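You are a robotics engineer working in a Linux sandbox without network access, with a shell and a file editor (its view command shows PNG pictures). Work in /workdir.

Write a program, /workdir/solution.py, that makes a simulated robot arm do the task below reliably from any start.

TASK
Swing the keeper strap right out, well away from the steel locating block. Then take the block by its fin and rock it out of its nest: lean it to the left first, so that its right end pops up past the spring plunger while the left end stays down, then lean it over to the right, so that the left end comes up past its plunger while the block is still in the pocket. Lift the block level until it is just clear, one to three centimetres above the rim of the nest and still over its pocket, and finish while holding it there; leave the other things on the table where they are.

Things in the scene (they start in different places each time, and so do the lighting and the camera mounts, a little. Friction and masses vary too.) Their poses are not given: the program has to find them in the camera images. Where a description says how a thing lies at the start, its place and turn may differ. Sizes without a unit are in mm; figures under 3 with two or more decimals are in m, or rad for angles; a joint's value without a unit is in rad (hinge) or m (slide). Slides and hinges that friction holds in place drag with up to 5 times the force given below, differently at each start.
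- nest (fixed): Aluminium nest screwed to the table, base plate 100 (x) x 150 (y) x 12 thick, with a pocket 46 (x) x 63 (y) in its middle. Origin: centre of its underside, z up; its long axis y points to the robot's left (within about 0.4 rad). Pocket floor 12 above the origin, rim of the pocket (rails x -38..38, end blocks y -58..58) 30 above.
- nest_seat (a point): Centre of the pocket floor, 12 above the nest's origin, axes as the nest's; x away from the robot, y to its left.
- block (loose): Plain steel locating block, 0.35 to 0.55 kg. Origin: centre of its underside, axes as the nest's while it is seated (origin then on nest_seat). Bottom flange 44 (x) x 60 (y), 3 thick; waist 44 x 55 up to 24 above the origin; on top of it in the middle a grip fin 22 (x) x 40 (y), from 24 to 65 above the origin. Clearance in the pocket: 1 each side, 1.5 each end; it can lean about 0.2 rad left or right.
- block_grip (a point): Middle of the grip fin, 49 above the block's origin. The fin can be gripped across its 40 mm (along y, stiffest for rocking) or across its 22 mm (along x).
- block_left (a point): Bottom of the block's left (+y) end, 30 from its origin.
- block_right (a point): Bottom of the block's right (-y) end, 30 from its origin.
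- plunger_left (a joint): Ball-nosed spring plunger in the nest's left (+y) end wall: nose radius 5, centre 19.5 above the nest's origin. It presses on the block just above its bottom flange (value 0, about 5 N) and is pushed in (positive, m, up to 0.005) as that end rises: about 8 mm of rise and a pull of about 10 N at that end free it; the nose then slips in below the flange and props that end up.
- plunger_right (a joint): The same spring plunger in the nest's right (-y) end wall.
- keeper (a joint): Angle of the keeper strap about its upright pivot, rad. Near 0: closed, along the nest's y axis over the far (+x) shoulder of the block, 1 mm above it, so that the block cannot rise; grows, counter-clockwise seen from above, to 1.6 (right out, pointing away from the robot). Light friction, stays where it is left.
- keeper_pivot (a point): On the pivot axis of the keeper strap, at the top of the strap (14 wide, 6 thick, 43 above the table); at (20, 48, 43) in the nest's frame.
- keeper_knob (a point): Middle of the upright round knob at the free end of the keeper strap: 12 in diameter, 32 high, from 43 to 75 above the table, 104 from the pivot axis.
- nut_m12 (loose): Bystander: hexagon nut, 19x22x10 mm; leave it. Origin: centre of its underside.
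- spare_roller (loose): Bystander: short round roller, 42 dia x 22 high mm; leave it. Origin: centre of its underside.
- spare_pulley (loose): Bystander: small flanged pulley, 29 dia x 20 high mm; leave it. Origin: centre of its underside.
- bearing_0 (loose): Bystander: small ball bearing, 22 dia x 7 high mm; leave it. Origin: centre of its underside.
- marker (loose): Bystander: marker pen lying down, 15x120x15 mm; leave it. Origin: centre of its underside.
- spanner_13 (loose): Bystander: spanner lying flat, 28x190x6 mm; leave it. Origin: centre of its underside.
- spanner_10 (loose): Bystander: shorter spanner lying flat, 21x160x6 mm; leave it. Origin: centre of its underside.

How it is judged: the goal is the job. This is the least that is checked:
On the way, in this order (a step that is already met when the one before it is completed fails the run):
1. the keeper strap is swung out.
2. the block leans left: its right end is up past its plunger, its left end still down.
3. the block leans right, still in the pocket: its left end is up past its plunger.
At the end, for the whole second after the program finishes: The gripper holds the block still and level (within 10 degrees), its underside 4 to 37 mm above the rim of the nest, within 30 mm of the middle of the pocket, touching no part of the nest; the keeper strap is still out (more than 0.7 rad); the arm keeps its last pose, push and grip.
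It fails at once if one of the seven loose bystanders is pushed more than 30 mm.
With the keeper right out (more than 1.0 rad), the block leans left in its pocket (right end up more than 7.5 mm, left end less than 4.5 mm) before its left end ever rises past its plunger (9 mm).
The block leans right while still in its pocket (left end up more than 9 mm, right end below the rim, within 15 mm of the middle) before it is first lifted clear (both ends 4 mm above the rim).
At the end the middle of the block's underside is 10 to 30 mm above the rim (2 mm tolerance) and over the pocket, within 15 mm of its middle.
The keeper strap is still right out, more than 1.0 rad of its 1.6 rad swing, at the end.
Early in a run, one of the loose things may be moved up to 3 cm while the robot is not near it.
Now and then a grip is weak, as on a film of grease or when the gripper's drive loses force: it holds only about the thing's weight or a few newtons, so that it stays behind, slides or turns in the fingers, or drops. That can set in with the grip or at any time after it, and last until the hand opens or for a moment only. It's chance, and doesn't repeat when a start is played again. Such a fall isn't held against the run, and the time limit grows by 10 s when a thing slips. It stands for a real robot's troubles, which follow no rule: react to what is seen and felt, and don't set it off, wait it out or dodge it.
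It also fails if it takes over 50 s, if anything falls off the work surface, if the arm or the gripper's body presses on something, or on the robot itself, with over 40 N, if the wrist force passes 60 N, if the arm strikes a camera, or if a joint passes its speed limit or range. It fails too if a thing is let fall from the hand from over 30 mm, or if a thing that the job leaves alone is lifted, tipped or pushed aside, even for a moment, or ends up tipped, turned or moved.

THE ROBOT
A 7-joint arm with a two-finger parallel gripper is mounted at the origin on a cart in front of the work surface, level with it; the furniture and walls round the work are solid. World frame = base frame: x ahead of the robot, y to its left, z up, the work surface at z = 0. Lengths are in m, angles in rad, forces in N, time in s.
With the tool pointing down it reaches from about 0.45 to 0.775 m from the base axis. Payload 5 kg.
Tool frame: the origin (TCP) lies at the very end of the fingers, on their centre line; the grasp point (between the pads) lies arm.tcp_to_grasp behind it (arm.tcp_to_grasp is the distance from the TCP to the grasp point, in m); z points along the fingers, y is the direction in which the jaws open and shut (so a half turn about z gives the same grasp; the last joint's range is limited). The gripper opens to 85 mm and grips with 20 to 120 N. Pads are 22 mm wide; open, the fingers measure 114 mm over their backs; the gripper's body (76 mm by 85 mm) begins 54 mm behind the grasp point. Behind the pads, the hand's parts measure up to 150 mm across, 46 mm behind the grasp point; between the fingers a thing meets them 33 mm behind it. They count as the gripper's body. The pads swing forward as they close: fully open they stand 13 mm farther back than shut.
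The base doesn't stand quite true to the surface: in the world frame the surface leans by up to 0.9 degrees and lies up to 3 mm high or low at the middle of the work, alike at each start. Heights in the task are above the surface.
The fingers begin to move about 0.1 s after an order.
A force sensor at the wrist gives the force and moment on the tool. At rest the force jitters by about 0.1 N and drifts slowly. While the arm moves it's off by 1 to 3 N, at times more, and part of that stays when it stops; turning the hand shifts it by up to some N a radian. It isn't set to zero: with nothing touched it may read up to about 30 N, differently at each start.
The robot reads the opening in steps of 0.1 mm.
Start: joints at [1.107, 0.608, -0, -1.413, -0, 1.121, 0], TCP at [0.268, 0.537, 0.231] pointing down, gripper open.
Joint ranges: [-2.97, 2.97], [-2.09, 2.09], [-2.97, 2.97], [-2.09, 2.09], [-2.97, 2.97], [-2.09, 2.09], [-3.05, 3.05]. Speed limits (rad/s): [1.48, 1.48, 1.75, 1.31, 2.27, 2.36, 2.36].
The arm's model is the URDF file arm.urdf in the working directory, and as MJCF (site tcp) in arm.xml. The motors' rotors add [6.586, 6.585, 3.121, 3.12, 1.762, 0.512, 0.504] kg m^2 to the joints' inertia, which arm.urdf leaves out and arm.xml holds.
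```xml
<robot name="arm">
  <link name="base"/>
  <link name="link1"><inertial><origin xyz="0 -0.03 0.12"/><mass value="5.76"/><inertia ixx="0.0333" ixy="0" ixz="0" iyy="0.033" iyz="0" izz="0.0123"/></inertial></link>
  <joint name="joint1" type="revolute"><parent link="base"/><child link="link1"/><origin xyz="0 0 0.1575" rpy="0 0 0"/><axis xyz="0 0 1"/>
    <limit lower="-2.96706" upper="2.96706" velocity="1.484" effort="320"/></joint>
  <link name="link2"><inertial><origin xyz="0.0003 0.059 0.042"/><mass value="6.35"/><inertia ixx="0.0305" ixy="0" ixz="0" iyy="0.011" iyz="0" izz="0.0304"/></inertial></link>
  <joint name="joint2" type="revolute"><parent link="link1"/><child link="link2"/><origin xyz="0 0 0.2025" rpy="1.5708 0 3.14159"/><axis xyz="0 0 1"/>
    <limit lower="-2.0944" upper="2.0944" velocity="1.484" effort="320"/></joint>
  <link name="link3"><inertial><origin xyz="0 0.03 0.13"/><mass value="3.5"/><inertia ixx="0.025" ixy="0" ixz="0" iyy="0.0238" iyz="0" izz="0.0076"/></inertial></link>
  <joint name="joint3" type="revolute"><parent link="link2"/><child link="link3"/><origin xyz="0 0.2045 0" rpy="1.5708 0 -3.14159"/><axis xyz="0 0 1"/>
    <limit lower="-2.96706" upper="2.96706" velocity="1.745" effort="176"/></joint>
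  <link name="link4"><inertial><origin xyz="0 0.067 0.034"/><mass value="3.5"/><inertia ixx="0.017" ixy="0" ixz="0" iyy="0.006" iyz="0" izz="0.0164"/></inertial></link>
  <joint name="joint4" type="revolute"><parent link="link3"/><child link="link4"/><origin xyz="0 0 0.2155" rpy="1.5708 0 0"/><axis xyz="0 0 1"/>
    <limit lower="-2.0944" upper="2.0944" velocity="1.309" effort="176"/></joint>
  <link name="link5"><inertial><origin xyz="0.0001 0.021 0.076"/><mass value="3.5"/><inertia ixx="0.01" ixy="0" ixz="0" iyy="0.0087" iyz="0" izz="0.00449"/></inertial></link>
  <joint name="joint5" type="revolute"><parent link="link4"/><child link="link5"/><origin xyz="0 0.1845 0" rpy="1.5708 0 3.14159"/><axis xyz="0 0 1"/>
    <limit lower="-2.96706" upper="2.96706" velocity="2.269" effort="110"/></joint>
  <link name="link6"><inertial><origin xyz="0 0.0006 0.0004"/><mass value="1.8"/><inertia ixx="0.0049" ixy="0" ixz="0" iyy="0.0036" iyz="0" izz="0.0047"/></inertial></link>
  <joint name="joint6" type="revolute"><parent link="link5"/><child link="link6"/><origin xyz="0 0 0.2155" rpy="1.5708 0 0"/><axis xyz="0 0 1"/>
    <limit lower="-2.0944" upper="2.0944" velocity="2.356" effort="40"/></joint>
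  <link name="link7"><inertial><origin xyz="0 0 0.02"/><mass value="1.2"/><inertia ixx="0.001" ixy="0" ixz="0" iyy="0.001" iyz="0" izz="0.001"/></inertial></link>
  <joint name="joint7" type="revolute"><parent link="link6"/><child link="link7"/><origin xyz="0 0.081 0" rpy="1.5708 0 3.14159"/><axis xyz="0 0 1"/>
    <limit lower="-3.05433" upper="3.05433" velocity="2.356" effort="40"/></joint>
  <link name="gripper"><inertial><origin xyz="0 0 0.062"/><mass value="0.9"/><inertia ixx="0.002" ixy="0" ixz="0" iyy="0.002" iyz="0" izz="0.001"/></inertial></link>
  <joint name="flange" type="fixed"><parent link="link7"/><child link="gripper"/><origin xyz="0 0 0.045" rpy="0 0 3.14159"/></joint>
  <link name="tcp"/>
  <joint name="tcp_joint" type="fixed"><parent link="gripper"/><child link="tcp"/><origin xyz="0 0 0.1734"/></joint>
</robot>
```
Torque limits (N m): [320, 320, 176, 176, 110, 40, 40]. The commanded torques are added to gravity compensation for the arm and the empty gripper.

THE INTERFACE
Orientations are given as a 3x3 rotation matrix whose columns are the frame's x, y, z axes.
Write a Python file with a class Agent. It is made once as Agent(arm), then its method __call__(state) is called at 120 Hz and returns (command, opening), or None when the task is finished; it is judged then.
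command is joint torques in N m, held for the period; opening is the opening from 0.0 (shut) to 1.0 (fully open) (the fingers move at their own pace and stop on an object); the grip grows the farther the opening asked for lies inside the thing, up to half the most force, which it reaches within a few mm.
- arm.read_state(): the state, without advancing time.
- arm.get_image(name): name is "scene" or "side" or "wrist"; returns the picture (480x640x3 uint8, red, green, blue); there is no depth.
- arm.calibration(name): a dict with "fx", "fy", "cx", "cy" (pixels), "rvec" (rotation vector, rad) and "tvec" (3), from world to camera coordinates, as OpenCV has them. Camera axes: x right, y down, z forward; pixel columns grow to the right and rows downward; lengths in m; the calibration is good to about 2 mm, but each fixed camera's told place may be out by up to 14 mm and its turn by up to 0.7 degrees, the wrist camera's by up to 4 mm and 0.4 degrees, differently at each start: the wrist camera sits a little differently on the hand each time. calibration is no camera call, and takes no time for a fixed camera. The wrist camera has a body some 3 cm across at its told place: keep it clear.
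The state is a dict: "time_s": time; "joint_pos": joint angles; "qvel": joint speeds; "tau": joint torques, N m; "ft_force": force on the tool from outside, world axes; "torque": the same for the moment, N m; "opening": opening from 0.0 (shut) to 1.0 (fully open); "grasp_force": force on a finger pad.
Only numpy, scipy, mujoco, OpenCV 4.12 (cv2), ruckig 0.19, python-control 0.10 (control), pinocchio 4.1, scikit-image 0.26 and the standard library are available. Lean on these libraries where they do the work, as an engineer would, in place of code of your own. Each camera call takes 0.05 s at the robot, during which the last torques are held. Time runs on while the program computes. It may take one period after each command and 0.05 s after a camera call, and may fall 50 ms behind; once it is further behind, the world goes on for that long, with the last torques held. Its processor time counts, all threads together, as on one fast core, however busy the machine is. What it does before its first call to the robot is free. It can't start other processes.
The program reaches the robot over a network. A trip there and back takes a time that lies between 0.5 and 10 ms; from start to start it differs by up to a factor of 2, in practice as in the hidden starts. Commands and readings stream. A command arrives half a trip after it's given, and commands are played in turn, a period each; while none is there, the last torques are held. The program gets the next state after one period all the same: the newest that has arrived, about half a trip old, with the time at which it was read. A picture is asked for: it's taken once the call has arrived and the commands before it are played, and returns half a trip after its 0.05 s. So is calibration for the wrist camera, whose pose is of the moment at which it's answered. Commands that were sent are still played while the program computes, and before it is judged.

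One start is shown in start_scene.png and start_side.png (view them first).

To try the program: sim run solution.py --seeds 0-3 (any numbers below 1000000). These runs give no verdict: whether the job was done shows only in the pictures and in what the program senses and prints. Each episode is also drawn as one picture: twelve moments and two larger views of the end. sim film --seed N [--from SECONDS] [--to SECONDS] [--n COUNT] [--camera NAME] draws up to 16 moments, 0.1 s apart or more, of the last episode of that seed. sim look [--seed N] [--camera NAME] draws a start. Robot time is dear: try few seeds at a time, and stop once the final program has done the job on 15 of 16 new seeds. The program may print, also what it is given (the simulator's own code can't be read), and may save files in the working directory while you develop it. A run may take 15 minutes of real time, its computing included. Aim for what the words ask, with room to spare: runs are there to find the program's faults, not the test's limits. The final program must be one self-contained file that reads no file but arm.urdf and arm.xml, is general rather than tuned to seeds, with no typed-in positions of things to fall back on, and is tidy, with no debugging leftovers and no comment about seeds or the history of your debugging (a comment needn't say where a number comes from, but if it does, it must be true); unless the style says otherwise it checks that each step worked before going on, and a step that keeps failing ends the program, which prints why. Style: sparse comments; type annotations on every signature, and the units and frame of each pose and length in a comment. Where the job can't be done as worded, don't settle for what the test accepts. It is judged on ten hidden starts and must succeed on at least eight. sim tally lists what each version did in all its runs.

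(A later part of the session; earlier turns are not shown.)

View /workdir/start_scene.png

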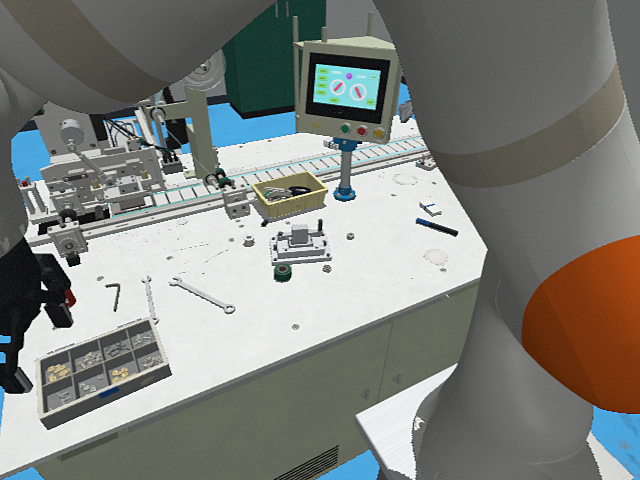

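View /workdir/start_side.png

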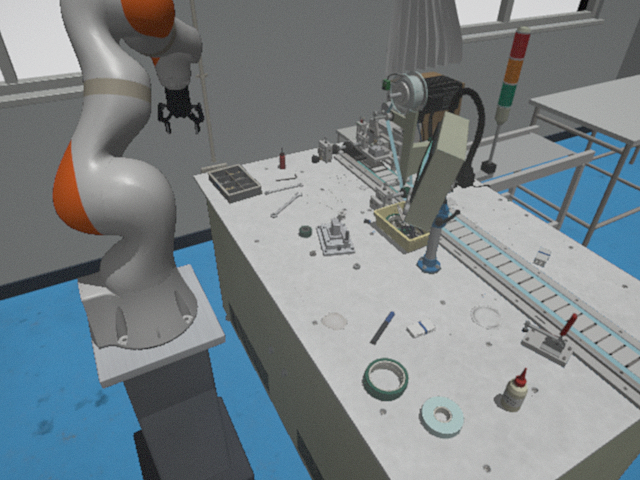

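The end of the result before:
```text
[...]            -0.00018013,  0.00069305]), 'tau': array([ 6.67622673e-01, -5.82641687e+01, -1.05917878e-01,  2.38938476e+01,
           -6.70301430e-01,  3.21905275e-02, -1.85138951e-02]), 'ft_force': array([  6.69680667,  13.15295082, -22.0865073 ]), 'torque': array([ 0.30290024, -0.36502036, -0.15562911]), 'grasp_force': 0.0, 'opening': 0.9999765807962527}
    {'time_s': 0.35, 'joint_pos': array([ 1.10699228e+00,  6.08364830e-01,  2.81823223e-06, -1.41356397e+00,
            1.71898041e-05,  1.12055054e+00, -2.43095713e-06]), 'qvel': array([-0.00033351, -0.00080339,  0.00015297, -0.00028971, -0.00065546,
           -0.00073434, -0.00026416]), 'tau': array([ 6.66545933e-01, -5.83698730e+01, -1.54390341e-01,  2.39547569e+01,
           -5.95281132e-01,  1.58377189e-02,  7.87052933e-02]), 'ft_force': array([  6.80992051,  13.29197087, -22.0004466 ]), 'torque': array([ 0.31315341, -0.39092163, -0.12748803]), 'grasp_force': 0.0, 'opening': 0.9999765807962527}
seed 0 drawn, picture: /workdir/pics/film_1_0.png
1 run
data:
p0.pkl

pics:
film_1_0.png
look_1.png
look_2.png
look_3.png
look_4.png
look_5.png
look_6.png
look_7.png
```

```bash
cd /workdir; cat > an0.py <<'E'
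import numpy as np,pickle,mujoco,cv2
np.set_printoptions(precision=4,suppress=True)
d=pickle.load(open('data/p0.pkl','rb'))
m=mujoco.MjModel.from_xml_path('arm.xml');D=mujoco.MjData(m)
D.qpos[:]=d['state']['joint_pos'];mujoco.mj_forward(m,D)
p=D.site_xpos[0];R=D.site_xmat[0].reshape(3,3);print(p,R,D.qfrc_bias)
def cam(c):
    Rc=cv2.Rodrigues(c['rvec'])[0];return -Rc.T@c['tvec'],Rc.T
for n in ['scene','side','wrist']: print(n,*cam(d[n][1]))
pc,Rc=cam(d['wrist'][1]);print(R.T@(pc-p),R.T@Rc)
def ray(n,u,v):
    c=d[n][1];o,Rc=cam(c);return o,Rc@np.array([(u-c['cx'])/c['fx'],(v-c['cy'])/c['fy'],1])
def hit(n,u,v,z):
    o,r=ray(n,u,v);return o+r*(z-o[2])/r[2]
print('nest',hit('scene',295,245,0.012),'post',hit('scene',339,193,0),'bin',hit('scene',265,219,0),hit('scene',318,203,0))
cv2.imwrite('m.png',np.hstack([cv2.resize(d[n][0][:,:,::-1],None,fx=1.5,fy=1.5) for n in ['scene','side']]))
E
python3 an0.py
```

View /workdir/m.png

```text
[0.2683 0.5364 0.2308] [[ 0.4473  0.8944 -0.0004]
 [ 0.8944 -0.4473 -0.0008]
 [-0.001  -0.     -1.    ]] [  0.     -58.2068  -0.4864  23.8907  -0.6425   0.0027  -0.    ]
scene [-0.1488  0.3804  0.6371] [[-0.5042 -0.5073  0.6989]
 [-0.8631  0.3242 -0.3874]
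 [-0.03   -0.7985 -0.6013]]
side [-0.0339 -0.9679  0.8766] [[ 0.8648 -0.3014  0.4016]
 [-0.502  -0.4959  0.7086]
 [-0.0144 -0.8144 -0.5801]]
wrist [0.2901 0.6197 0.3734] [[ 0.894  -0.4235 -0.1465]
 [-0.4481 -0.845  -0.2919]
 [-0.0002  0.3266 -0.9452]]
[ 0.0842 -0.0178 -0.1426] [[-0.0009 -0.9455 -0.3257]
 [ 1.     -0.0007 -0.0004]
 [ 0.0002 -0.3257  0.9455]]
nest [0.5965 0.0502 0.012 ] post [ 0.7749 -0.1956  0.    ] bin [0.7669 0.0612 0.    ] [ 0.7593 -0.1105  0.    ]
```

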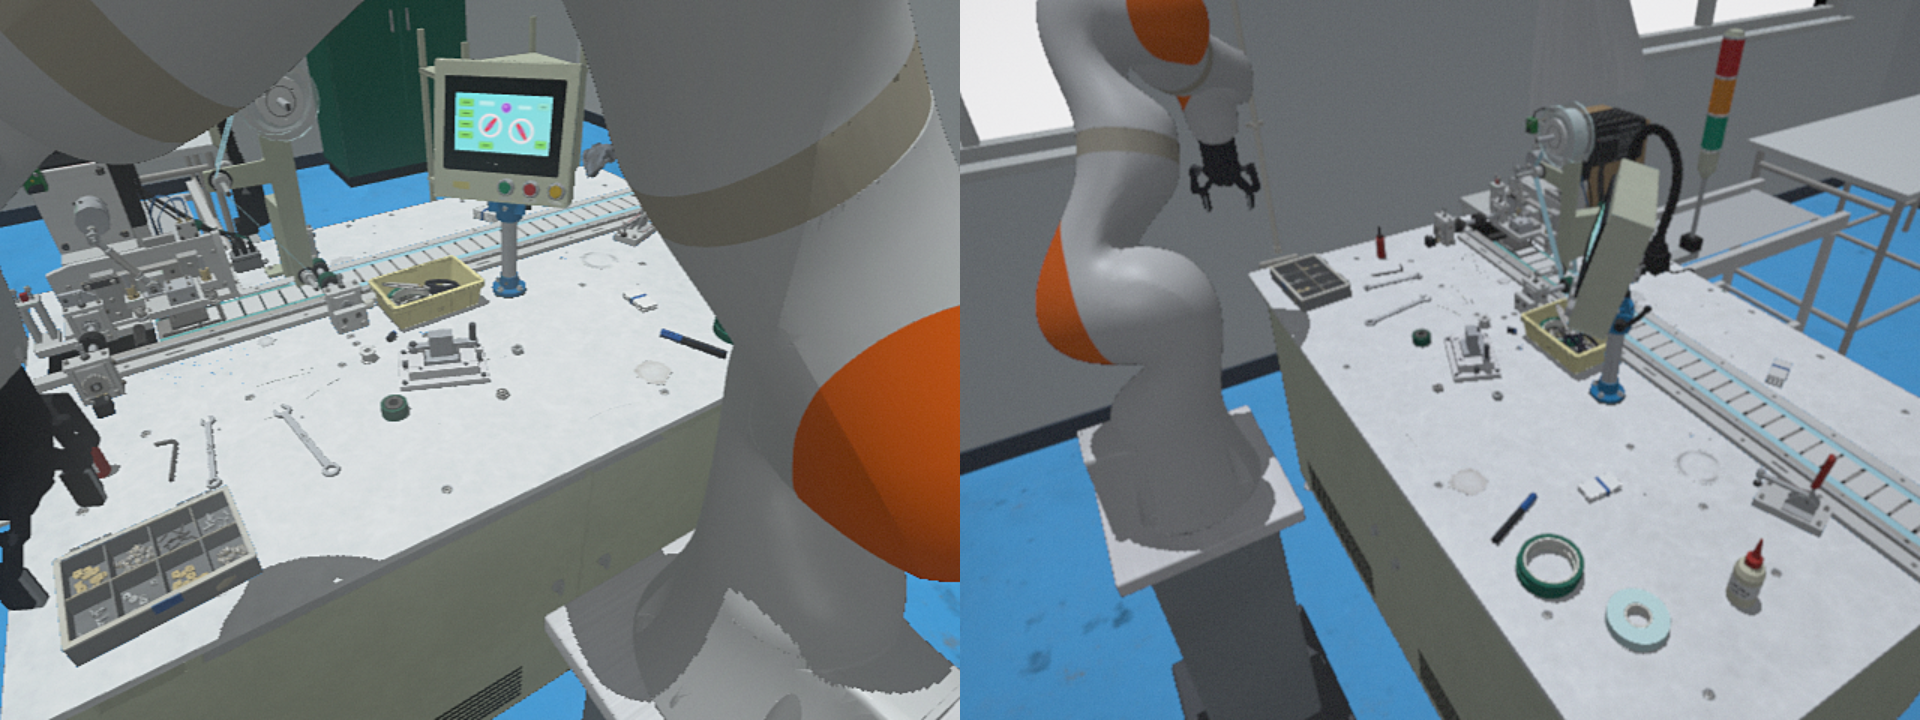

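```bash
cd /workdir; cat >> an0.py <<'E'
a=cv2.resize(d['scene'][0][10:290,200:420,::-1],None,fx=4,fy=4,interpolation=cv2.INTER_CUBIC)
b=cv2.resize(d['side'][0][40:320,290:510,::-1],None,fx=4,fy=4,interpolation=cv2.INTER_CUBIC)
cv2.imwrite('m.png',np.hstack([a,b]))
E
python3 an0.py >/dev/null
```

View /workdir/m.png

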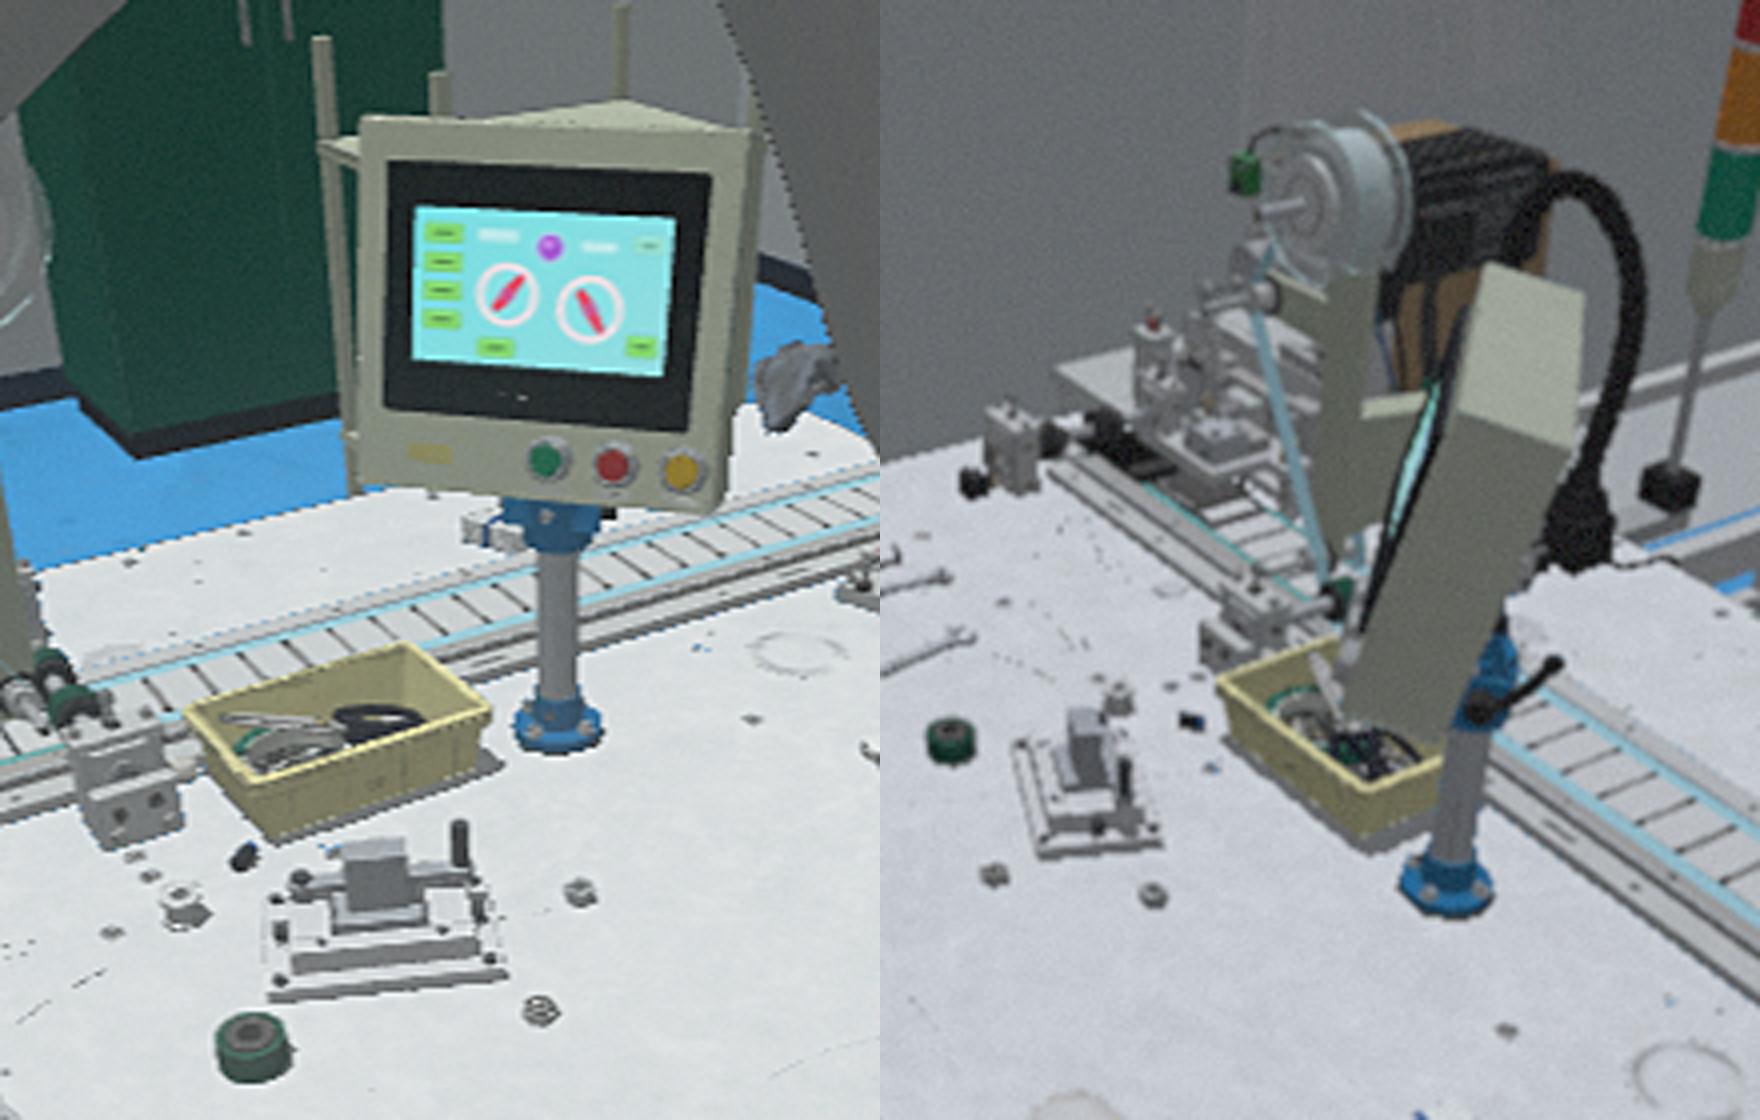

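```bash
cd /workdir; cat >> an0.py <<'E'
def tri(a,b):
    A=np.zeros((3,3));B=np.zeros(3)
    for o,r in [ray('scene',200+a[0]/4,10+a[1]/4),ray('side',290+(b[0]-880)/4,40+b[1]/4)]:
        r=r/np.linalg.norm(r);P=np.eye(3)-np.outer(r,r);A+=P;B+=P@o
    return np.linalg.solve(A,B)
print('TL',tri((362,118),(1487,262)),'TR',tri((750,135),(1452,415)),'BR',tri((718,512),(1345,708)),'knob',tri((460,822),(1125,762)),'bin',tri((187,712),(1220,680)),tri((490,705),(1368,797)))
for z in (0.14,0.16,0.18): print(hit('scene',200+362/4,10+485/4,z))
E
python3 an0.py | tail -4
```

```text
TL [ 0.8264 -0.0903  0.4431] TR [ 0.6533 -0.2559  0.4391] BR [ 0.6245 -0.2238  0.2297] knob [ 0.5991 -0.0146  0.0766] bin [0.7702 0.0852 0.0748] [ 0.7478 -0.1233  0.0565]
[ 0.9962 -0.1479  0.14  ]
[ 0.9501 -0.1267  0.16  ]
[ 0.904  -0.1054  0.18  ]
```

```bash
cd /workdir; cat > probe1.py <<'E'
import numpy as np, pickle, time, mujoco, os
from scipy.spatial.transform import Rotation as Rot
DT=1/120
def down(yaw): return Rot.from_euler('z',yaw).as_matrix()@np.diag([1.,-1,-1])
class Agent:
    def __init__(s, arm):
        s.m=mujoco.MjModel.from_xml_path('arm.xml'); s.m.opt.gravity[:]=0; s.d=mujoco.MjData(s.m)
        s.arm=arm; s.st=arm.read_state(); s.q=s.st['joint_pos'].copy(); s.hist=[s.q.copy()]*4
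        s.p,s.R,_=s.fk(s.q); s.I=np.zeros(7); s.log=[]; s.views=[]; s.op=1.0; s.g=s.run()
    def fk(s,q):
        s.d.qpos[:]=q; mujoco.mj_kinematics(s.m,s.d); mujoco.mj_comPos(s.m,s.d)
        J=np.zeros((6,7)); mujoco.mj_jacSite(s.m,s.d,J[:3],J[3:],0)
        return s.d.site_xpos[0].copy(),s.d.site_xmat[0].reshape(3,3).copy(),J
    def ik(s):
        for _ in range(2):
            p,R,J=s.fk(s.q); e=np.r_[s.p-p,Rot.from_matrix(s.R@R.T).as_rotvec()]
            k=[0,1,3,4,5,6]; s.q=s.q.copy(); s.q[k]+=np.linalg.solve(J[:,k],e)
    def move(s,p,R,T):
        p0,R0=s.p,s.R; w=Rot.from_matrix(R@R0.T).as_rotvec(); n=int(T/DT)
        for i in range(1,n+1):
            u=i/n; u=u**3*(10-15*u+6*u*u)
            s.p=p0+(np.array(p)-p0)*u; s.R=Rot.from_rotvec(w*u).as_matrix()@R0; yield
    def wait(s,T):
        for _ in range(int(T/DT)): yield
    def snap(s,c='wrist'):
        s.views.append(dict(cam=c,img=s.arm.get_image(c),cal=s.arm.calibration(c),q=s.st['joint_pos'],op=s.st['opening']))
    def run(s):
        s.snap('scene'); s.snap('side'); yield
        for p,yaw,T in [((.6,.03,.2),0,2.2),((.59,.03,.12),0,.8),((.59,.03,.12),np.pi/2,1.6)]:
            yield from s.move(p,down(yaw),T); yield from s.wait(.3); s.snap(); yield
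        s.op=0.4; yield from s.wait(.8); s.snap(); yield
        pickle.dump(dict(log=s.log,views=s.views),open(f'data/p1_{len(os.listdir("data"))}_{os.getpid()}.pkl','wb'))
    def __call__(s,st):
        s.st=st
        try: next(s.g)
        except StopIteration: return None
        s.ik(); s.hist=s.hist[1:]+[s.q]; h=s.hist
        a=(h[3]-2*h[2]+h[1])/DT**2; qr=h[1]; vr=(h[2]-h[0])/(2*DT)
        q,v=st['joint_pos'],st['qvel']
        s.d.qpos[:]=q; s.d.qvel[:]=v; mujoco.mj_forward(s.m,s.d); M=np.zeros((7,7)); mujoco.mj_fullM(s.m,s.d,M) if not hasattr(s.d,'qM') else mujoco.mj_fullM(s.m,M,s.d.qM)
        s.I+=M@(qr-q)*400*4*DT
        fb=M@(400*(qr-q)+32*(vr-v))+s.I
        tau=M@a+fb+s.d.qfrc_bias
        s.log.append(np.r_[st['time_s'],q,qr,v,fb,st['ft_force'],st['torque'],st['opening'],tau,st['tau']])
        return tau,s.op
E
python3 -c "
import mujoco;print(mujoco.__version__, mujoco.mj_fullM.__doc__)"
python3 - <<'E'
import pickle,probe1
class A:
    def read_state(s): return pickle.load(open('data/p0.pkl','rb'))['state']
    def get_image(s,c): return 0
    def calibration(s,c): return 0
a=probe1.Agent(A()); print(a(A().read_state()))
E
```

```text
3.10.0 mj_fullM(m: mujoco._structs.MjModel, d: mujoco._structs.MjData, dst: typing.Annotated[numpy.typing.NDArray[numpy.float64], "[m, n]", "flags.writeable", "flags.c_contiguous"]) -> None

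Convert sparse inertia matrix into full (i.e. dense) matrix.

Traceback (most recent call last):
  File "<stdin>", line 6, in <module>
  File "/workdir/probe1.py", line 40, in __call__
    s.d.qpos[:]=q; s.d.qvel[:]=v; mujoco.mj_forward(s.m,s.d); M=np.zeros((7,7)); mujoco.mj_fullM(s.m,s.d,M) if not hasattr(s.d,'qM') else mujoco.mj_fullM(s.m,M,s.d.qM)
                                                                                                                                          ~~~~~~~~~~~~~~~^^^^^^^^^^^^^^
TypeError: mj_fullM(): incompatible function arguments. The following argument types are supported:
    1. (m: mujoco._structs.MjModel, d: mujoco._structs.MjData, dst: typing.Annotated[numpy.typing.NDArray[numpy.float64], "[m, n]", "flags.writeable", "flags.c_contiguous"]) -> None

Invoked with: <mujoco._structs.MjModel object at 0x7fb9cc68ca30>, array([[0., 0., 0., 0., 0., 0., 0.],
       [0., 0., 0., 0., 0., 0., 0.],
       [0., 0., 0., 0., 0., 0., 0.],
       [0., 0., 0., 0., 0., 0., 0.],
       [0., 0., 0., 0., 0., 0., 0.],
       [0., 0., 0., 0., 0., 0., 0.],
       [0., 0., 0., 0., 0., 0., 0.]]), array([ 9.33008329e+00,  1.01813385e+01,  1.26120348e-02,  4.17077530e+00,
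        4.96194752e-02,  1.56229008e+00,  4.17554461e+00, -4.21221432e-03,
       -1.13310162e+00,  1.16798409e-02,  1.80920822e+00, -1.88568274e-02,
        1.29230046e-01,  2.36400164e-02,  1.52187720e-01,  5.63751448e-01,
       -3.43668431e-07, -1.02486755e-01,  1.60471374e-06,  1.96228324e-03,
        2.17512457e-06,  5.06000000e-01, -7.34641022e-09,  8.70310120e-04,
       -2.69802790e-08, -1.64226366e-03,  4.54042195e-08, -1.99999910e-03])
```

```bash
cd /workdir; sed -i "s/ if not hasattr(s.d,'qM') else mujoco.mj_fullM(s.m,M,s.d.qM)//" probe1.py; sim run probe1.py --seeds 0-1; ls data
cat > an1.py <<'E'
import pickle,glob,numpy as np,cv2
import matplotlib; matplotlib.use('Agg'); import matplotlib.pyplot as plt
F=sorted(glob.glob('data/p1_*'));D=[pickle.load(open(f,'rb')) for f in F]
cv2.imwrite('m.png',np.vstack([np.hstack([v['img'][:,:,::-1] for v in d['views'][2:5]]) for d in D]))
L=np.array(D[0]['log']);f,a=plt.subplots(5,1,figsize=(14,13));t=L[:,0]
a[0].plot(t,L[:,8:15]-L[:,1:8]);a[1].plot(t,L[:,15:22]);a[2].plot(t,L[:,22:29]);a[3].plot(t,L[:,29:32]-L[0,29:32]);a[4].plot(t,L[:,35]);a[0].legend(range(1,8));plt.savefig('g.png')
E
python3 an1.py
```

```text
seed 0: ran (7.95 s)
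  peaks (forces smoothed over 0.04 s; joint_speed as a share of its limit): {'wrist_N': 1.54, 'joint_speed': 0.78}
seed 1: ran (7.96 s)
  peaks (forces smoothed over 0.04 s; joint_speed as a share of its limit): {'wrist_N': 1.54, 'joint_speed': 0.78}
seed 0 drawn, picture: /workdir/pics/film_3_0.png
seed 1 drawn, picture: /workdir/pics/film_3_1.png
2 run
p0.pkl
p1_1_1174.pkl
p1_2_1173.pkl
```

View /workdir/m.png

View /workdir/g.png

View /workdir/pics/film_3_0.png

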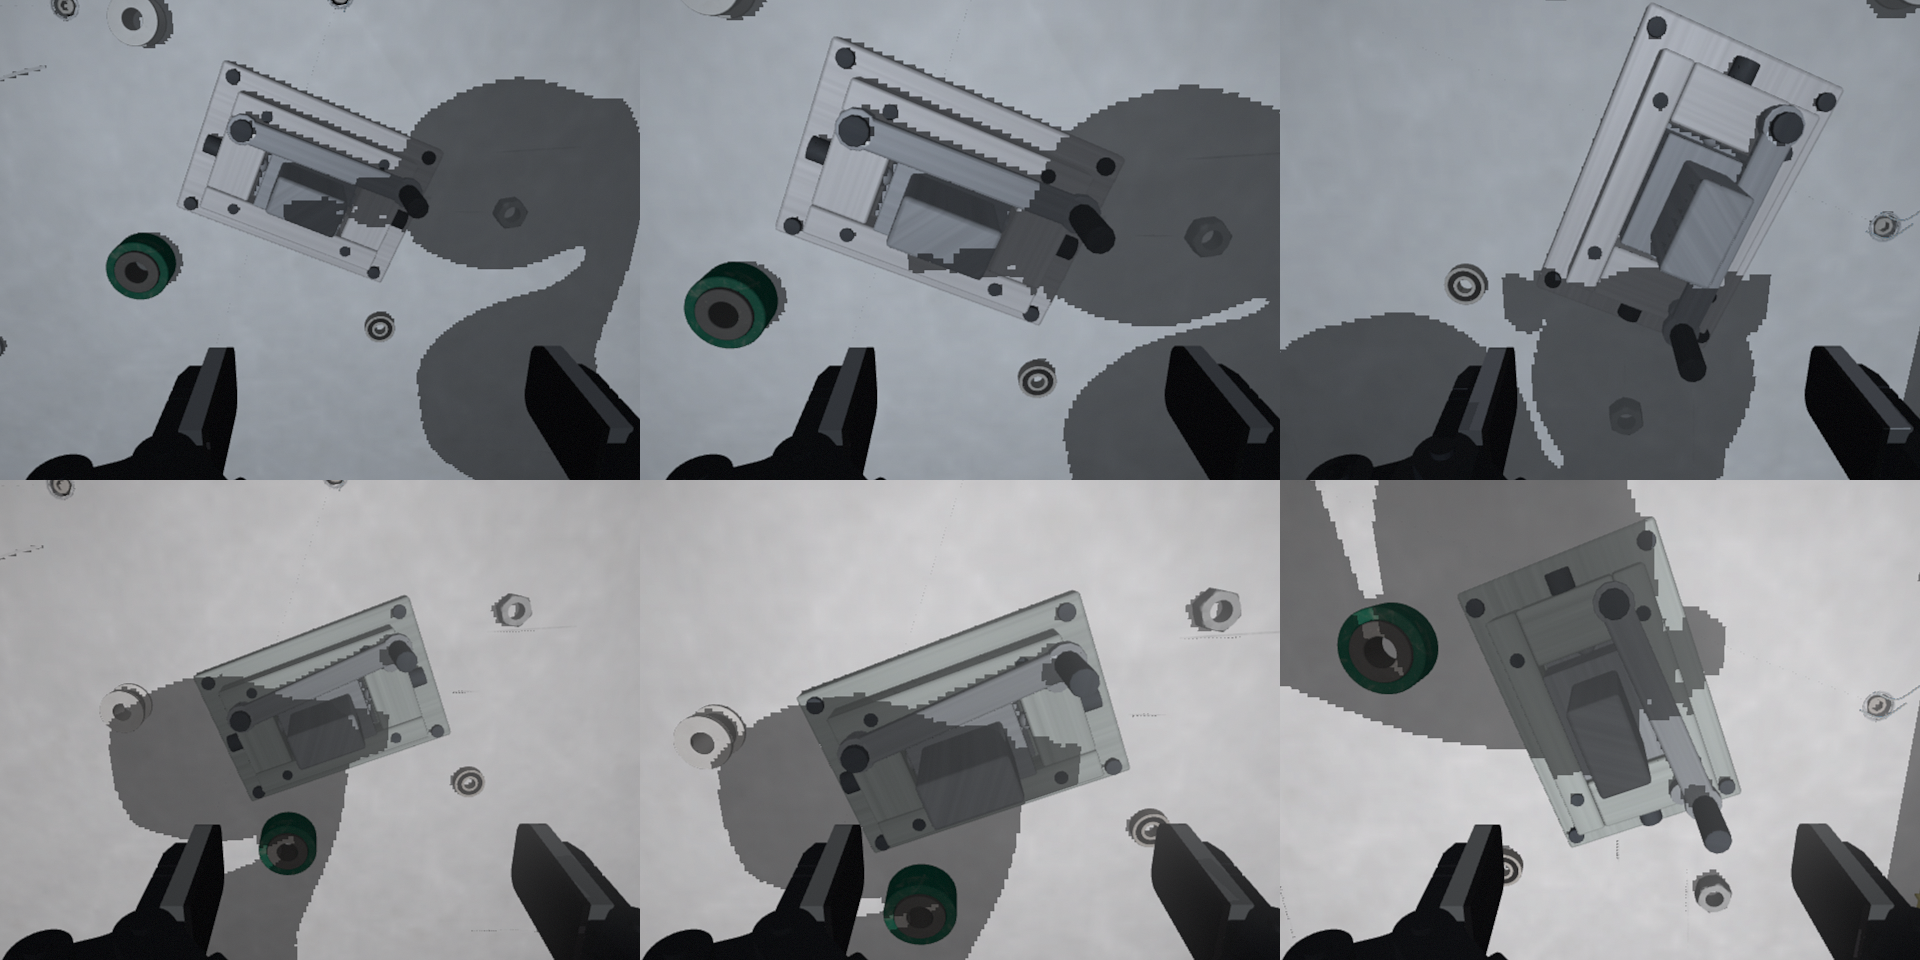

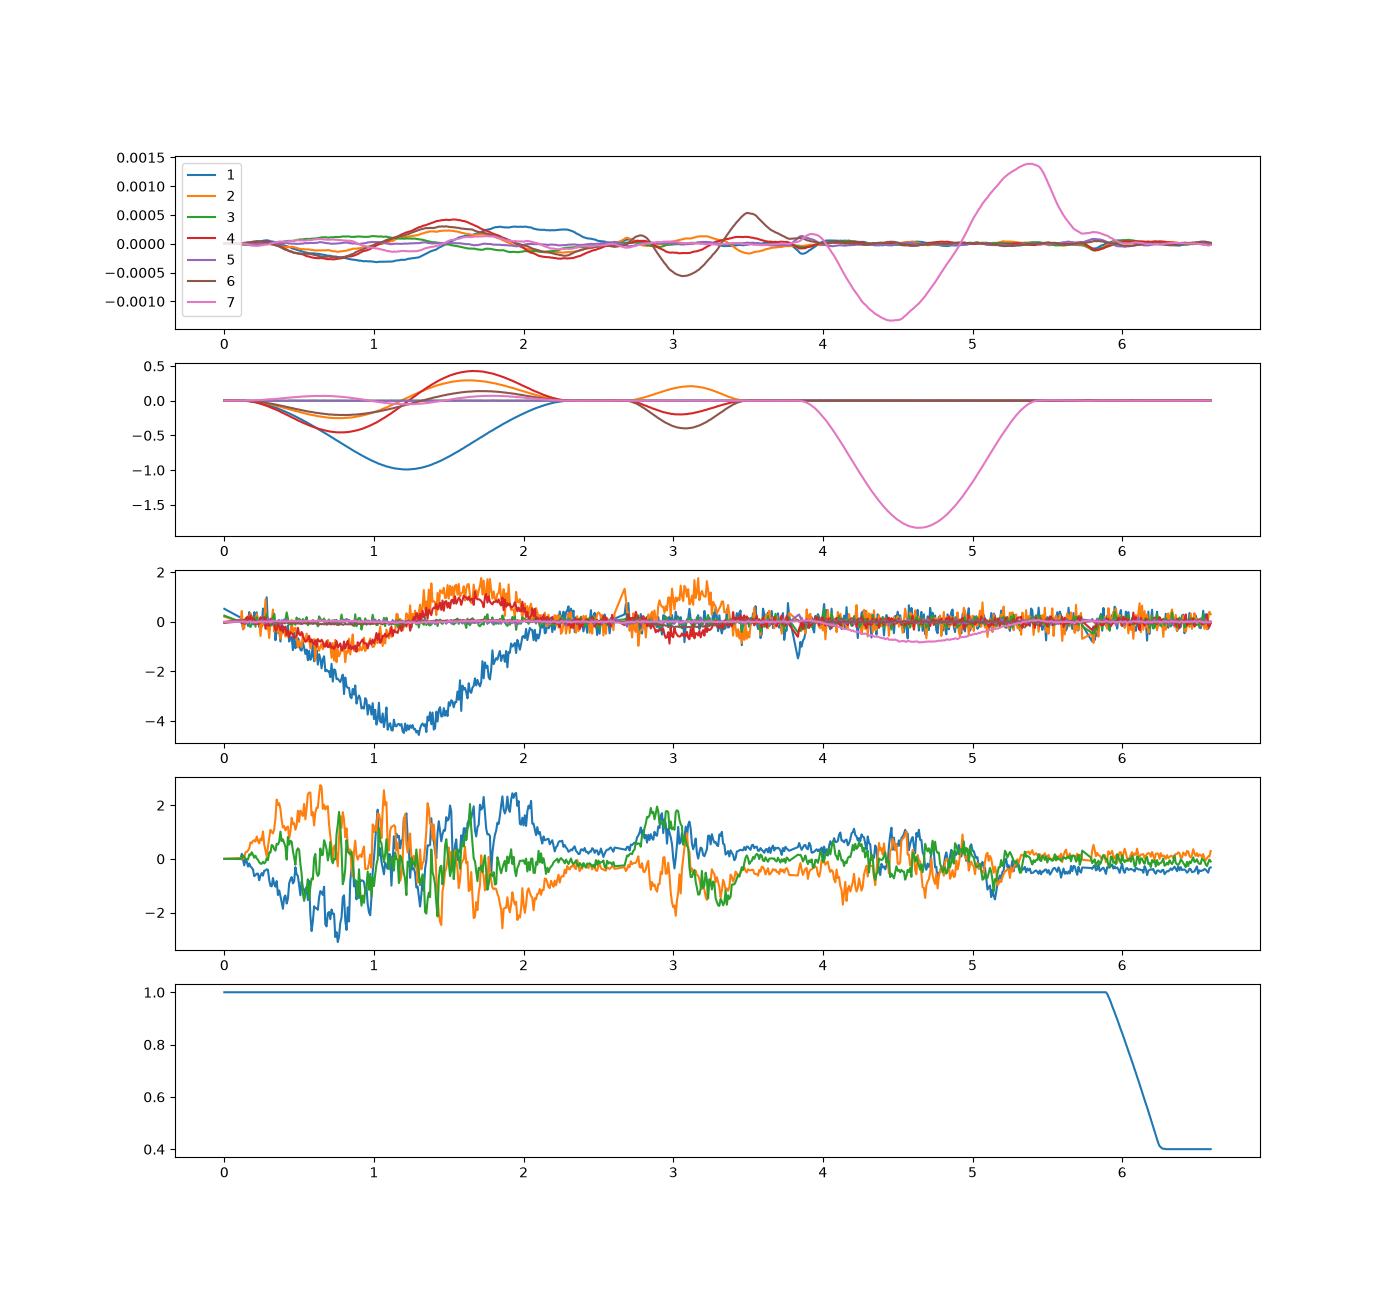

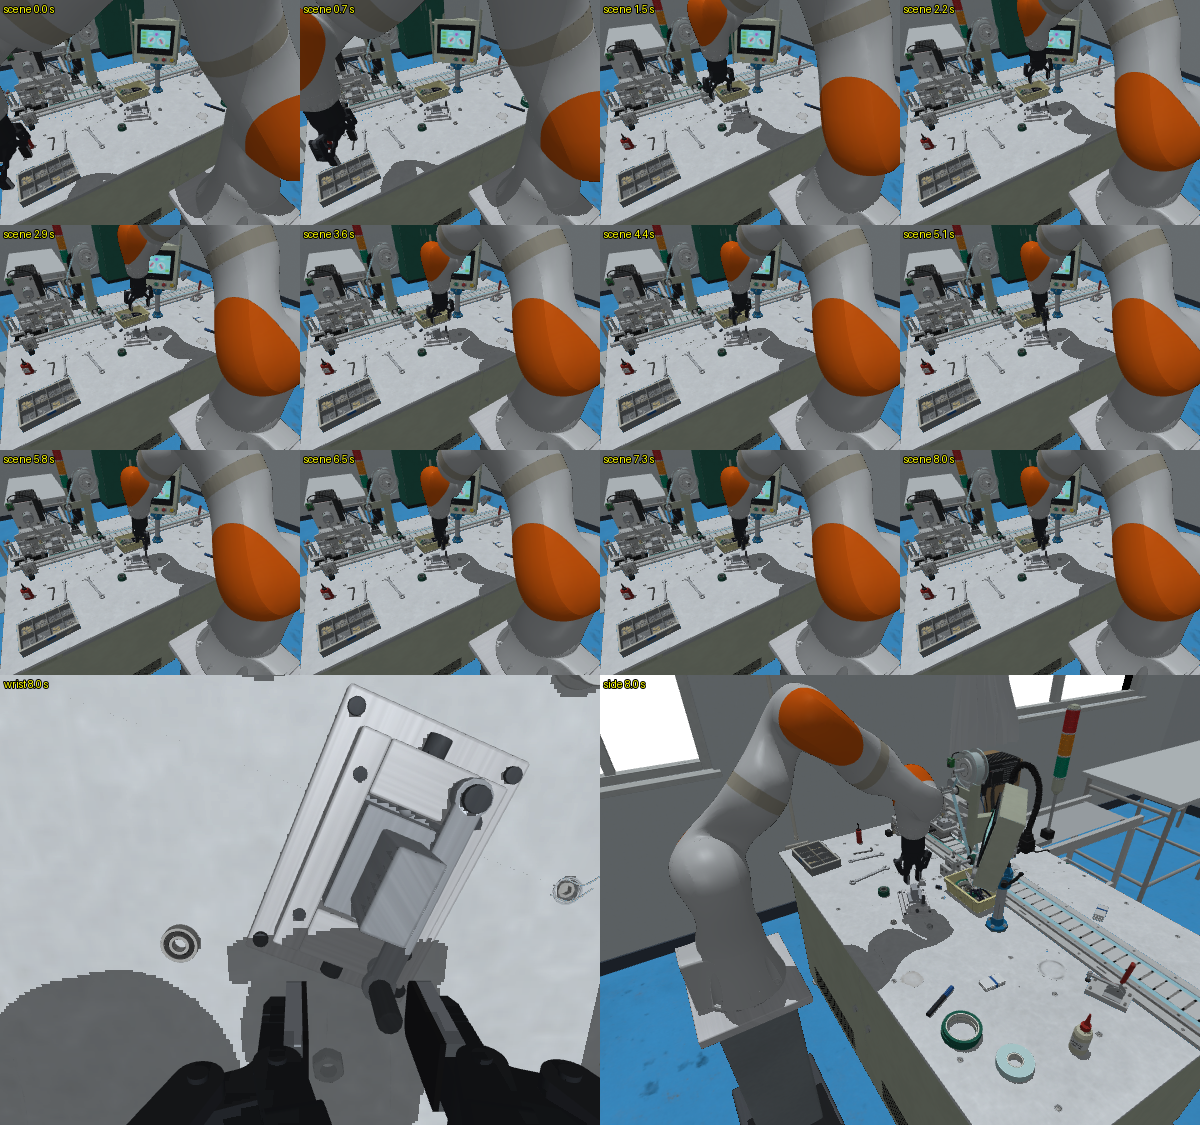

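```bash
cd /workdir; cat > an2.py <<'E'
import pickle,glob,numpy as np,cv2
F=sorted(glob.glob('data/p1_*'));D=[pickle.load(open(f,'rb')) for f in F]
z=lambda im,x,y:cv2.resize(im[y:y+360,x:x+380,::-1],None,fx=2.5,fy=2.5,interpolation=cv2.INTER_CUBIC)
cv2.imwrite('m.png',np.vstack([np.hstack([z(D[0]['views'][3]['img'],120,10),z(D[0]['views'][4]['img'],220,0)]),np.hstack([z(D[1]['views'][3]['img'],130,50),z(D[1]['views'][4]['img'],130,20)])]))
for d in D: print(d['views'][2]['cal'])
E
python3 an2.py
```

View /workdir/m.png

```text
{'fx': 509.2602654121357, 'fy': 509.2602654121357, 'cx': 315.94902568566545, 'cy': 236.87332199884406, 'rvec': array([-2.04090539,  2.04280841,  0.34212983]), 'tvec': array([0.0484742 , 0.53522181, 0.54677364])}
{'fx': 509.2602654121357, 'fy': 509.2602654121357, 'cx': 315.94902568566545, 'cy': 236.87332199884406, 'rvec': array([-2.04095199,  2.04263098,  0.34208833]), 'tvec': array([0.04836212, 0.53522343, 0.54675152])}
```

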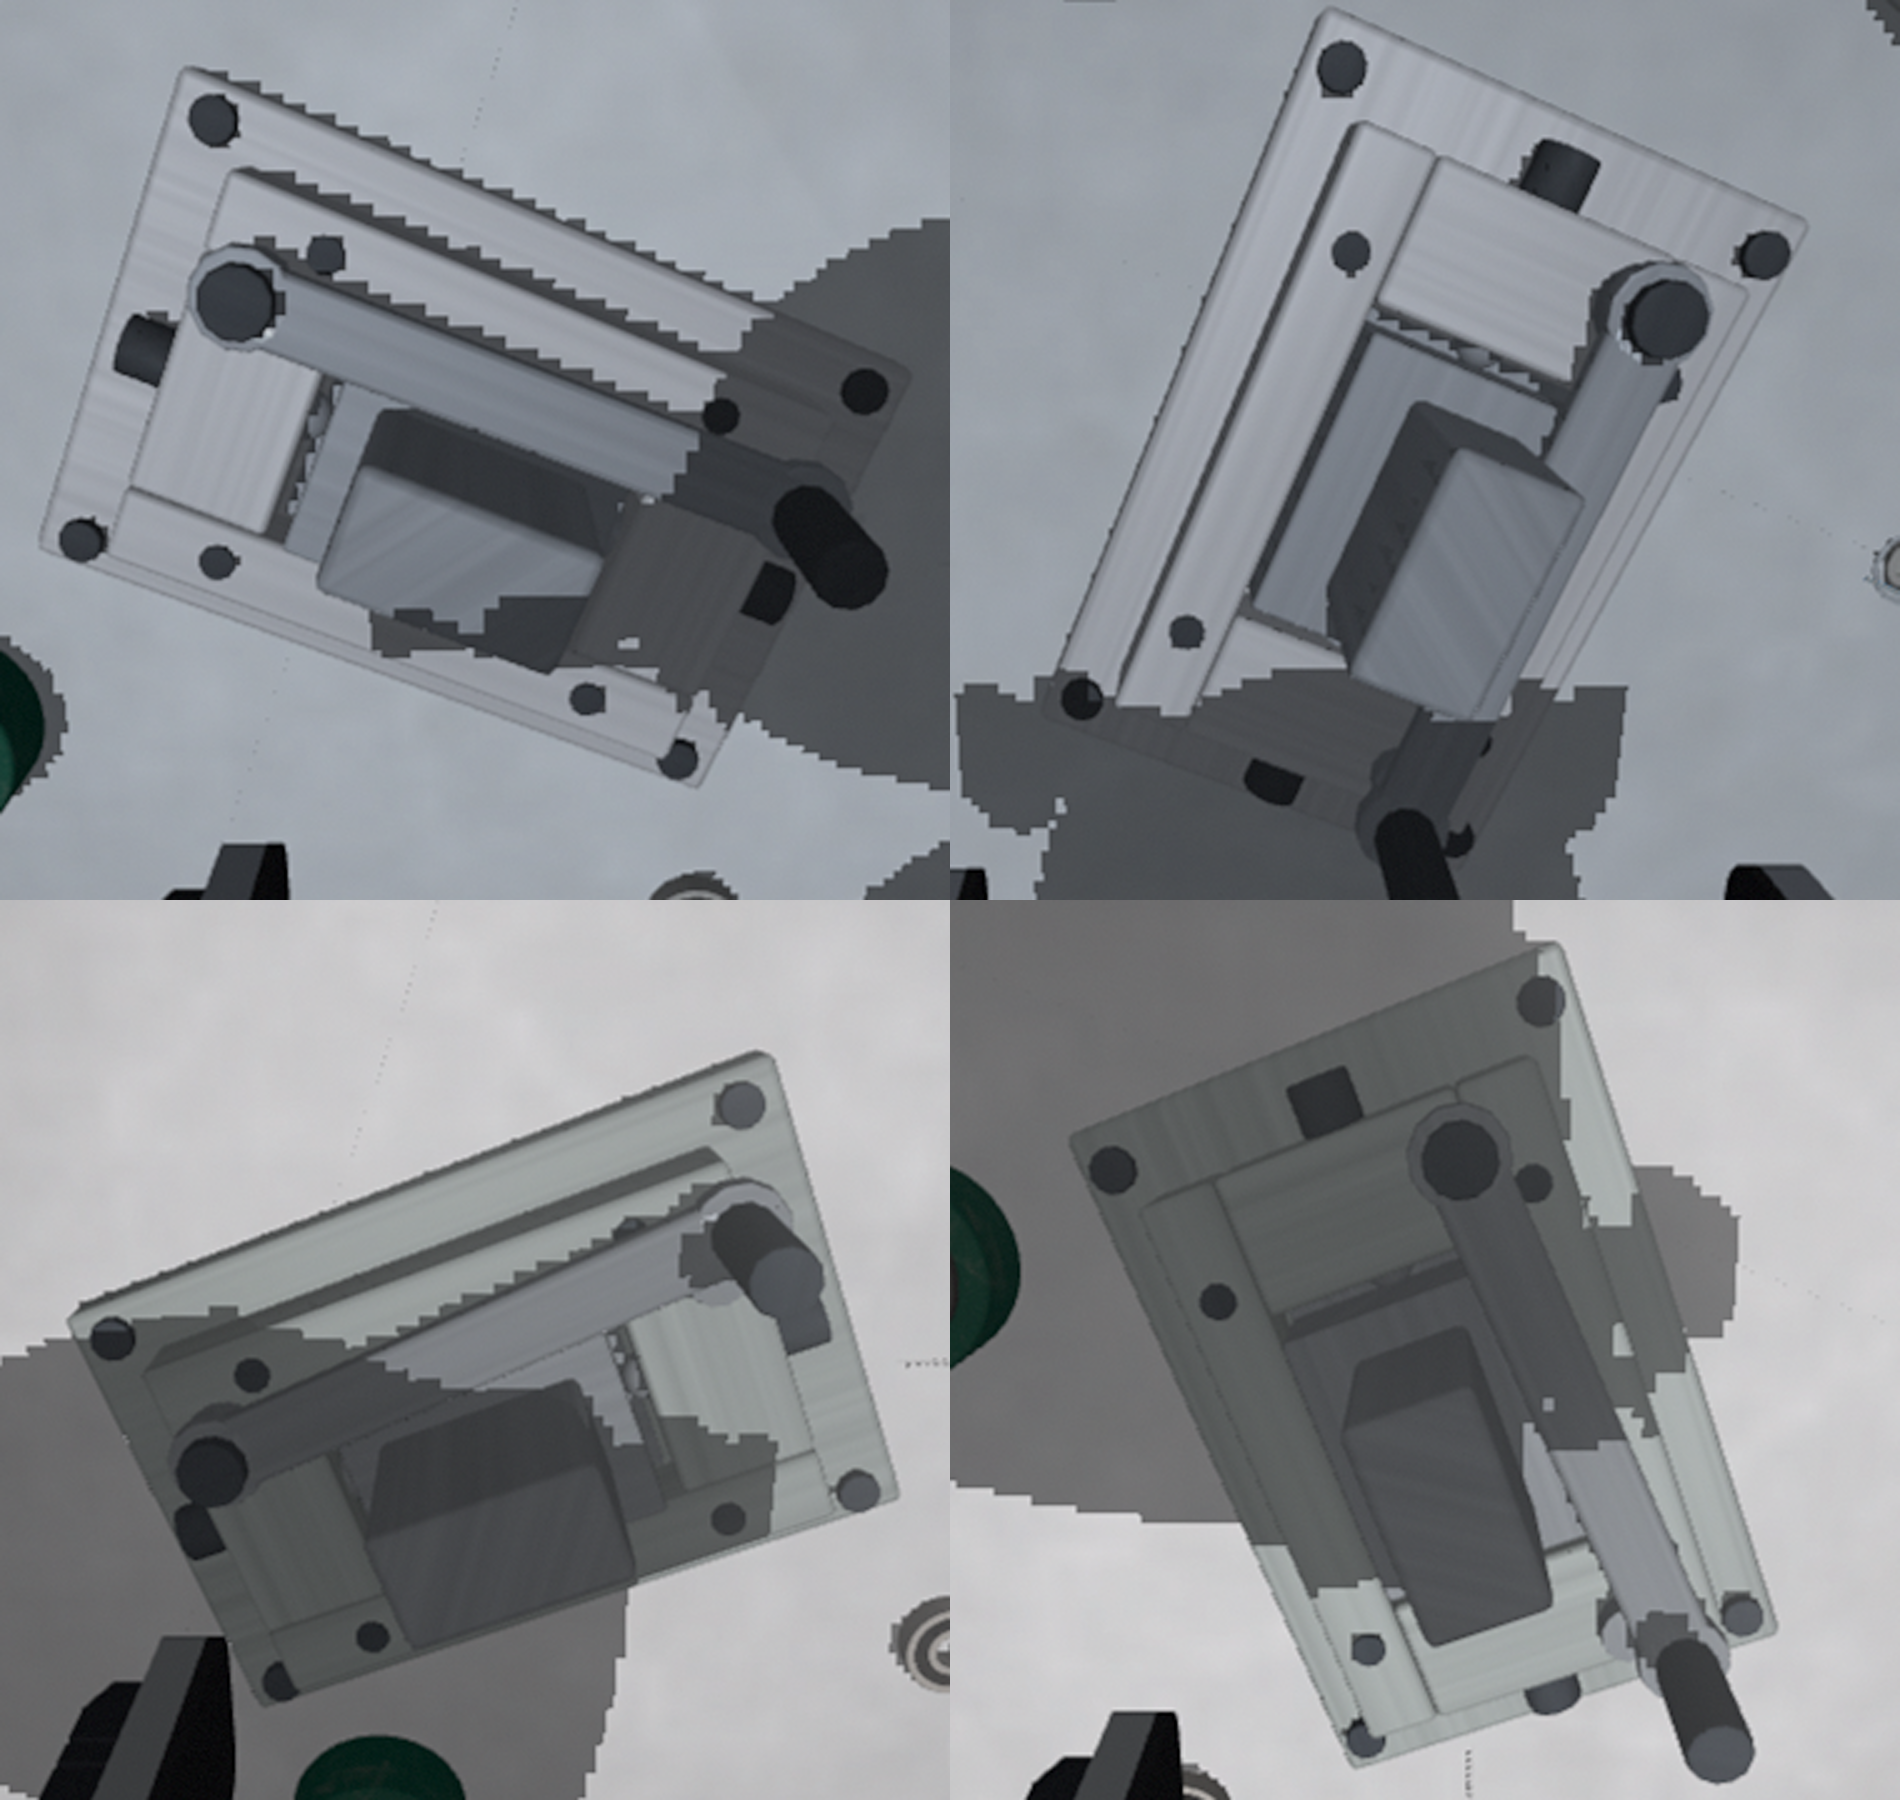

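```bash
cd /workdir; cat > an3.py <<'E'
import pickle,glob,numpy as np,cv2,mujoco
from scipy.optimize import least_squares
from scipy.spatial.transform import Rotation as Rot
from scipy.ndimage import map_coordinates
np.set_printoptions(precision=4,suppress=True,linewidth=150)
F=sorted(glob.glob('data/p1_*'));D=[pickle.load(open(f,'rb')) for f in F]
m=mujoco.MjModel.from_xml_path('arm.xml');md=mujoco.MjData(m)
def T(R,p): t=np.eye(4);t[:3,:3]=R;t[:3,3]=p;return t
def V(v): return T(Rot.from_rotvec(v[3:]).as_matrix(),v[:3])
def camT(c): return np.linalg.inv(T(cv2.Rodrigues(c['rvec'])[0],c['tvec']))
c=D[0]['views'][2]['cal']
def proj(Tc,P,k=(0,0,0,0)):
    X=(P-Tc[:3,3])@Tc[:3,:3]; n=X[...,:2]/X[...,2:]; n=n*(1+k[3]*(n**2).sum(-1,keepdims=True)); return n*c['fx']*(1+k[0])+[c['cx']+k[1],c['cy']+k[2]]
def model(g):
    S=[(1,1),(1,-1),(-1,-1),(-1,1)]
    return np.array([(a*g[0],b*g[1],g[2]) for a,b in S]+[(a*g[3],b*g[4],g[5]) for a,b in S]+[(20,48,g[6])])*1e-3
g0=np.array([42,67,14,30.5,35,30.5,46.]);rad=np.array([5]*4+[3.5]*4+[7])*1e-3
init=[np.array([(213,120),(864,391),(678,760),(82,540),(325,255),(720,415),(587,699),(217,562),(235,300)])/2.5+(120,10),
      np.array([(113,1338),(741,1104),(858,1491),(280,1682),(252,1375),(632,1232),(728,1518),(373,1637),(211,1471)])/2.5+(130,50-360)]
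obs=[];N=[]
for k,d in enumerate(D):
    Tc=camT(d['views'][3]['cal'])
    r=least_squares(lambda v:(proj(np.linalg.inv(V(v))@Tc,model(g0))-init[k]).ravel(),[.6,0,0,0,0,0]);print(r.x,np.abs(r.fun).max());N.append(r.x)
    for j in (2,3,4):
        v=d['views'][j];Tc=np.linalg.inv(V(r.x))@camT(v['cal']);L=cv2.GaussianBlur(np.log(v['img'].mean(2)+8),(0,0),.7)
        a=np.linspace(0,2*np.pi,32,endpoint=False);U=np.c_[np.cos(a),np.sin(a),0*a]
        for i,P in enumerate(model(g0)):
            best=None
            for st,rg in ((.5e-3,14),(.1e-3,6)):
                G=np.array([(x,y,0) for x in range(-rg,rg+1) for y in range(-rg,rg+1)])*st+P
                s=lambda rr:map_coordinates(L,proj(Tc,G[:,None]+U*rr)[...,::-1].transpose(2,0,1),order=1,mode='nearest')
                e=np.tanh((s(rad[i]+.5e-3)-s(rad[i]-.5e-3))/.3);sc=e.mean(1);b=sc.argmax();P=G[b]
            if sc[b]>.6 and np.sort(e[b])[3]>.2: obs.append((k,j,i,proj(Tc,P)))
print(len(obs))
def res(x,usek):
    g=x[:7];kk=x[7:11]*usek;out=[]
    for k,j,i,uv in obs:
        Tc=np.linalg.inv(V(x[11+12*k:17+12*k]))@camT(D[k]['views'][j]['cal'])@V(x[17+12*k:23+12*k]);out+=list(proj(Tc,model(g)[i],kk)-uv)
    for k in range(2): out+=list(.4*x[17+12*k:23+12*k]/np.array([.002]*3+[.004]*3))+[.4*x[13+12*k]/.002]
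    return np.r_[out,(g[5]-30.5)*2,x[7:11]*[10,.05,.05,2]]
for usek in (0,1):
    r=least_squares(res,np.r_[g0,0,0,0,0,N[0],np.zeros(6),N[1],np.zeros(6)],args=(usek,),loss='soft_l1',f_scale=.5,x_scale='jac')
    print(r.x[:7],r.x[7:11],'\n',r.x[11:].reshape(4,6),np.sqrt(np.mean(r.fun[:2*len(obs)]**2)))
E
python3 an3.py
for s in $(seq 6 29); do sim look --seed $s; done | tail -1
```

```text
[ 0.6116  0.0527  0.007   0.0007  0.0023 -0.384 ] 6.189887462327931
[0.58   0.0423 0.0062 0.0102 0.008  0.3584] 5.24334339396313
43
[43.042  66.0856 13.7453 30.5412 38.0242 30.5296 45.4332] [-0. -0.  0.  0.] 
 [[ 0.6135  0.0536  0.002   0.0011 -0.0108 -0.3852]
 [-0.0017 -0.0024  0.0012  0.0015  0.004   0.0008]
 [ 0.5809  0.0395  0.0016 -0.0034 -0.0089  0.3616]
 [ 0.0026 -0.002   0.001   0.0011  0.0008 -0.0004]] 0.14666695571178628
[43.0144 66.0507 13.7361 30.522  38.0058 30.5275 45.4062] [ 0.0018 -0.875   0.0712 -0.0009] 
 [[ 0.6135  0.0536  0.0018  0.0015 -0.0109 -0.3853]
 [-0.0017 -0.0024  0.0011  0.0016  0.0024  0.0007]
 [ 0.5809  0.0395  0.0014 -0.0029 -0.0091  0.3618]
 [ 0.0025 -0.002   0.0008  0.001  -0.0007 -0.0007]] 0.14844366775014614
picture: /workdir/pics/look_31.png
```

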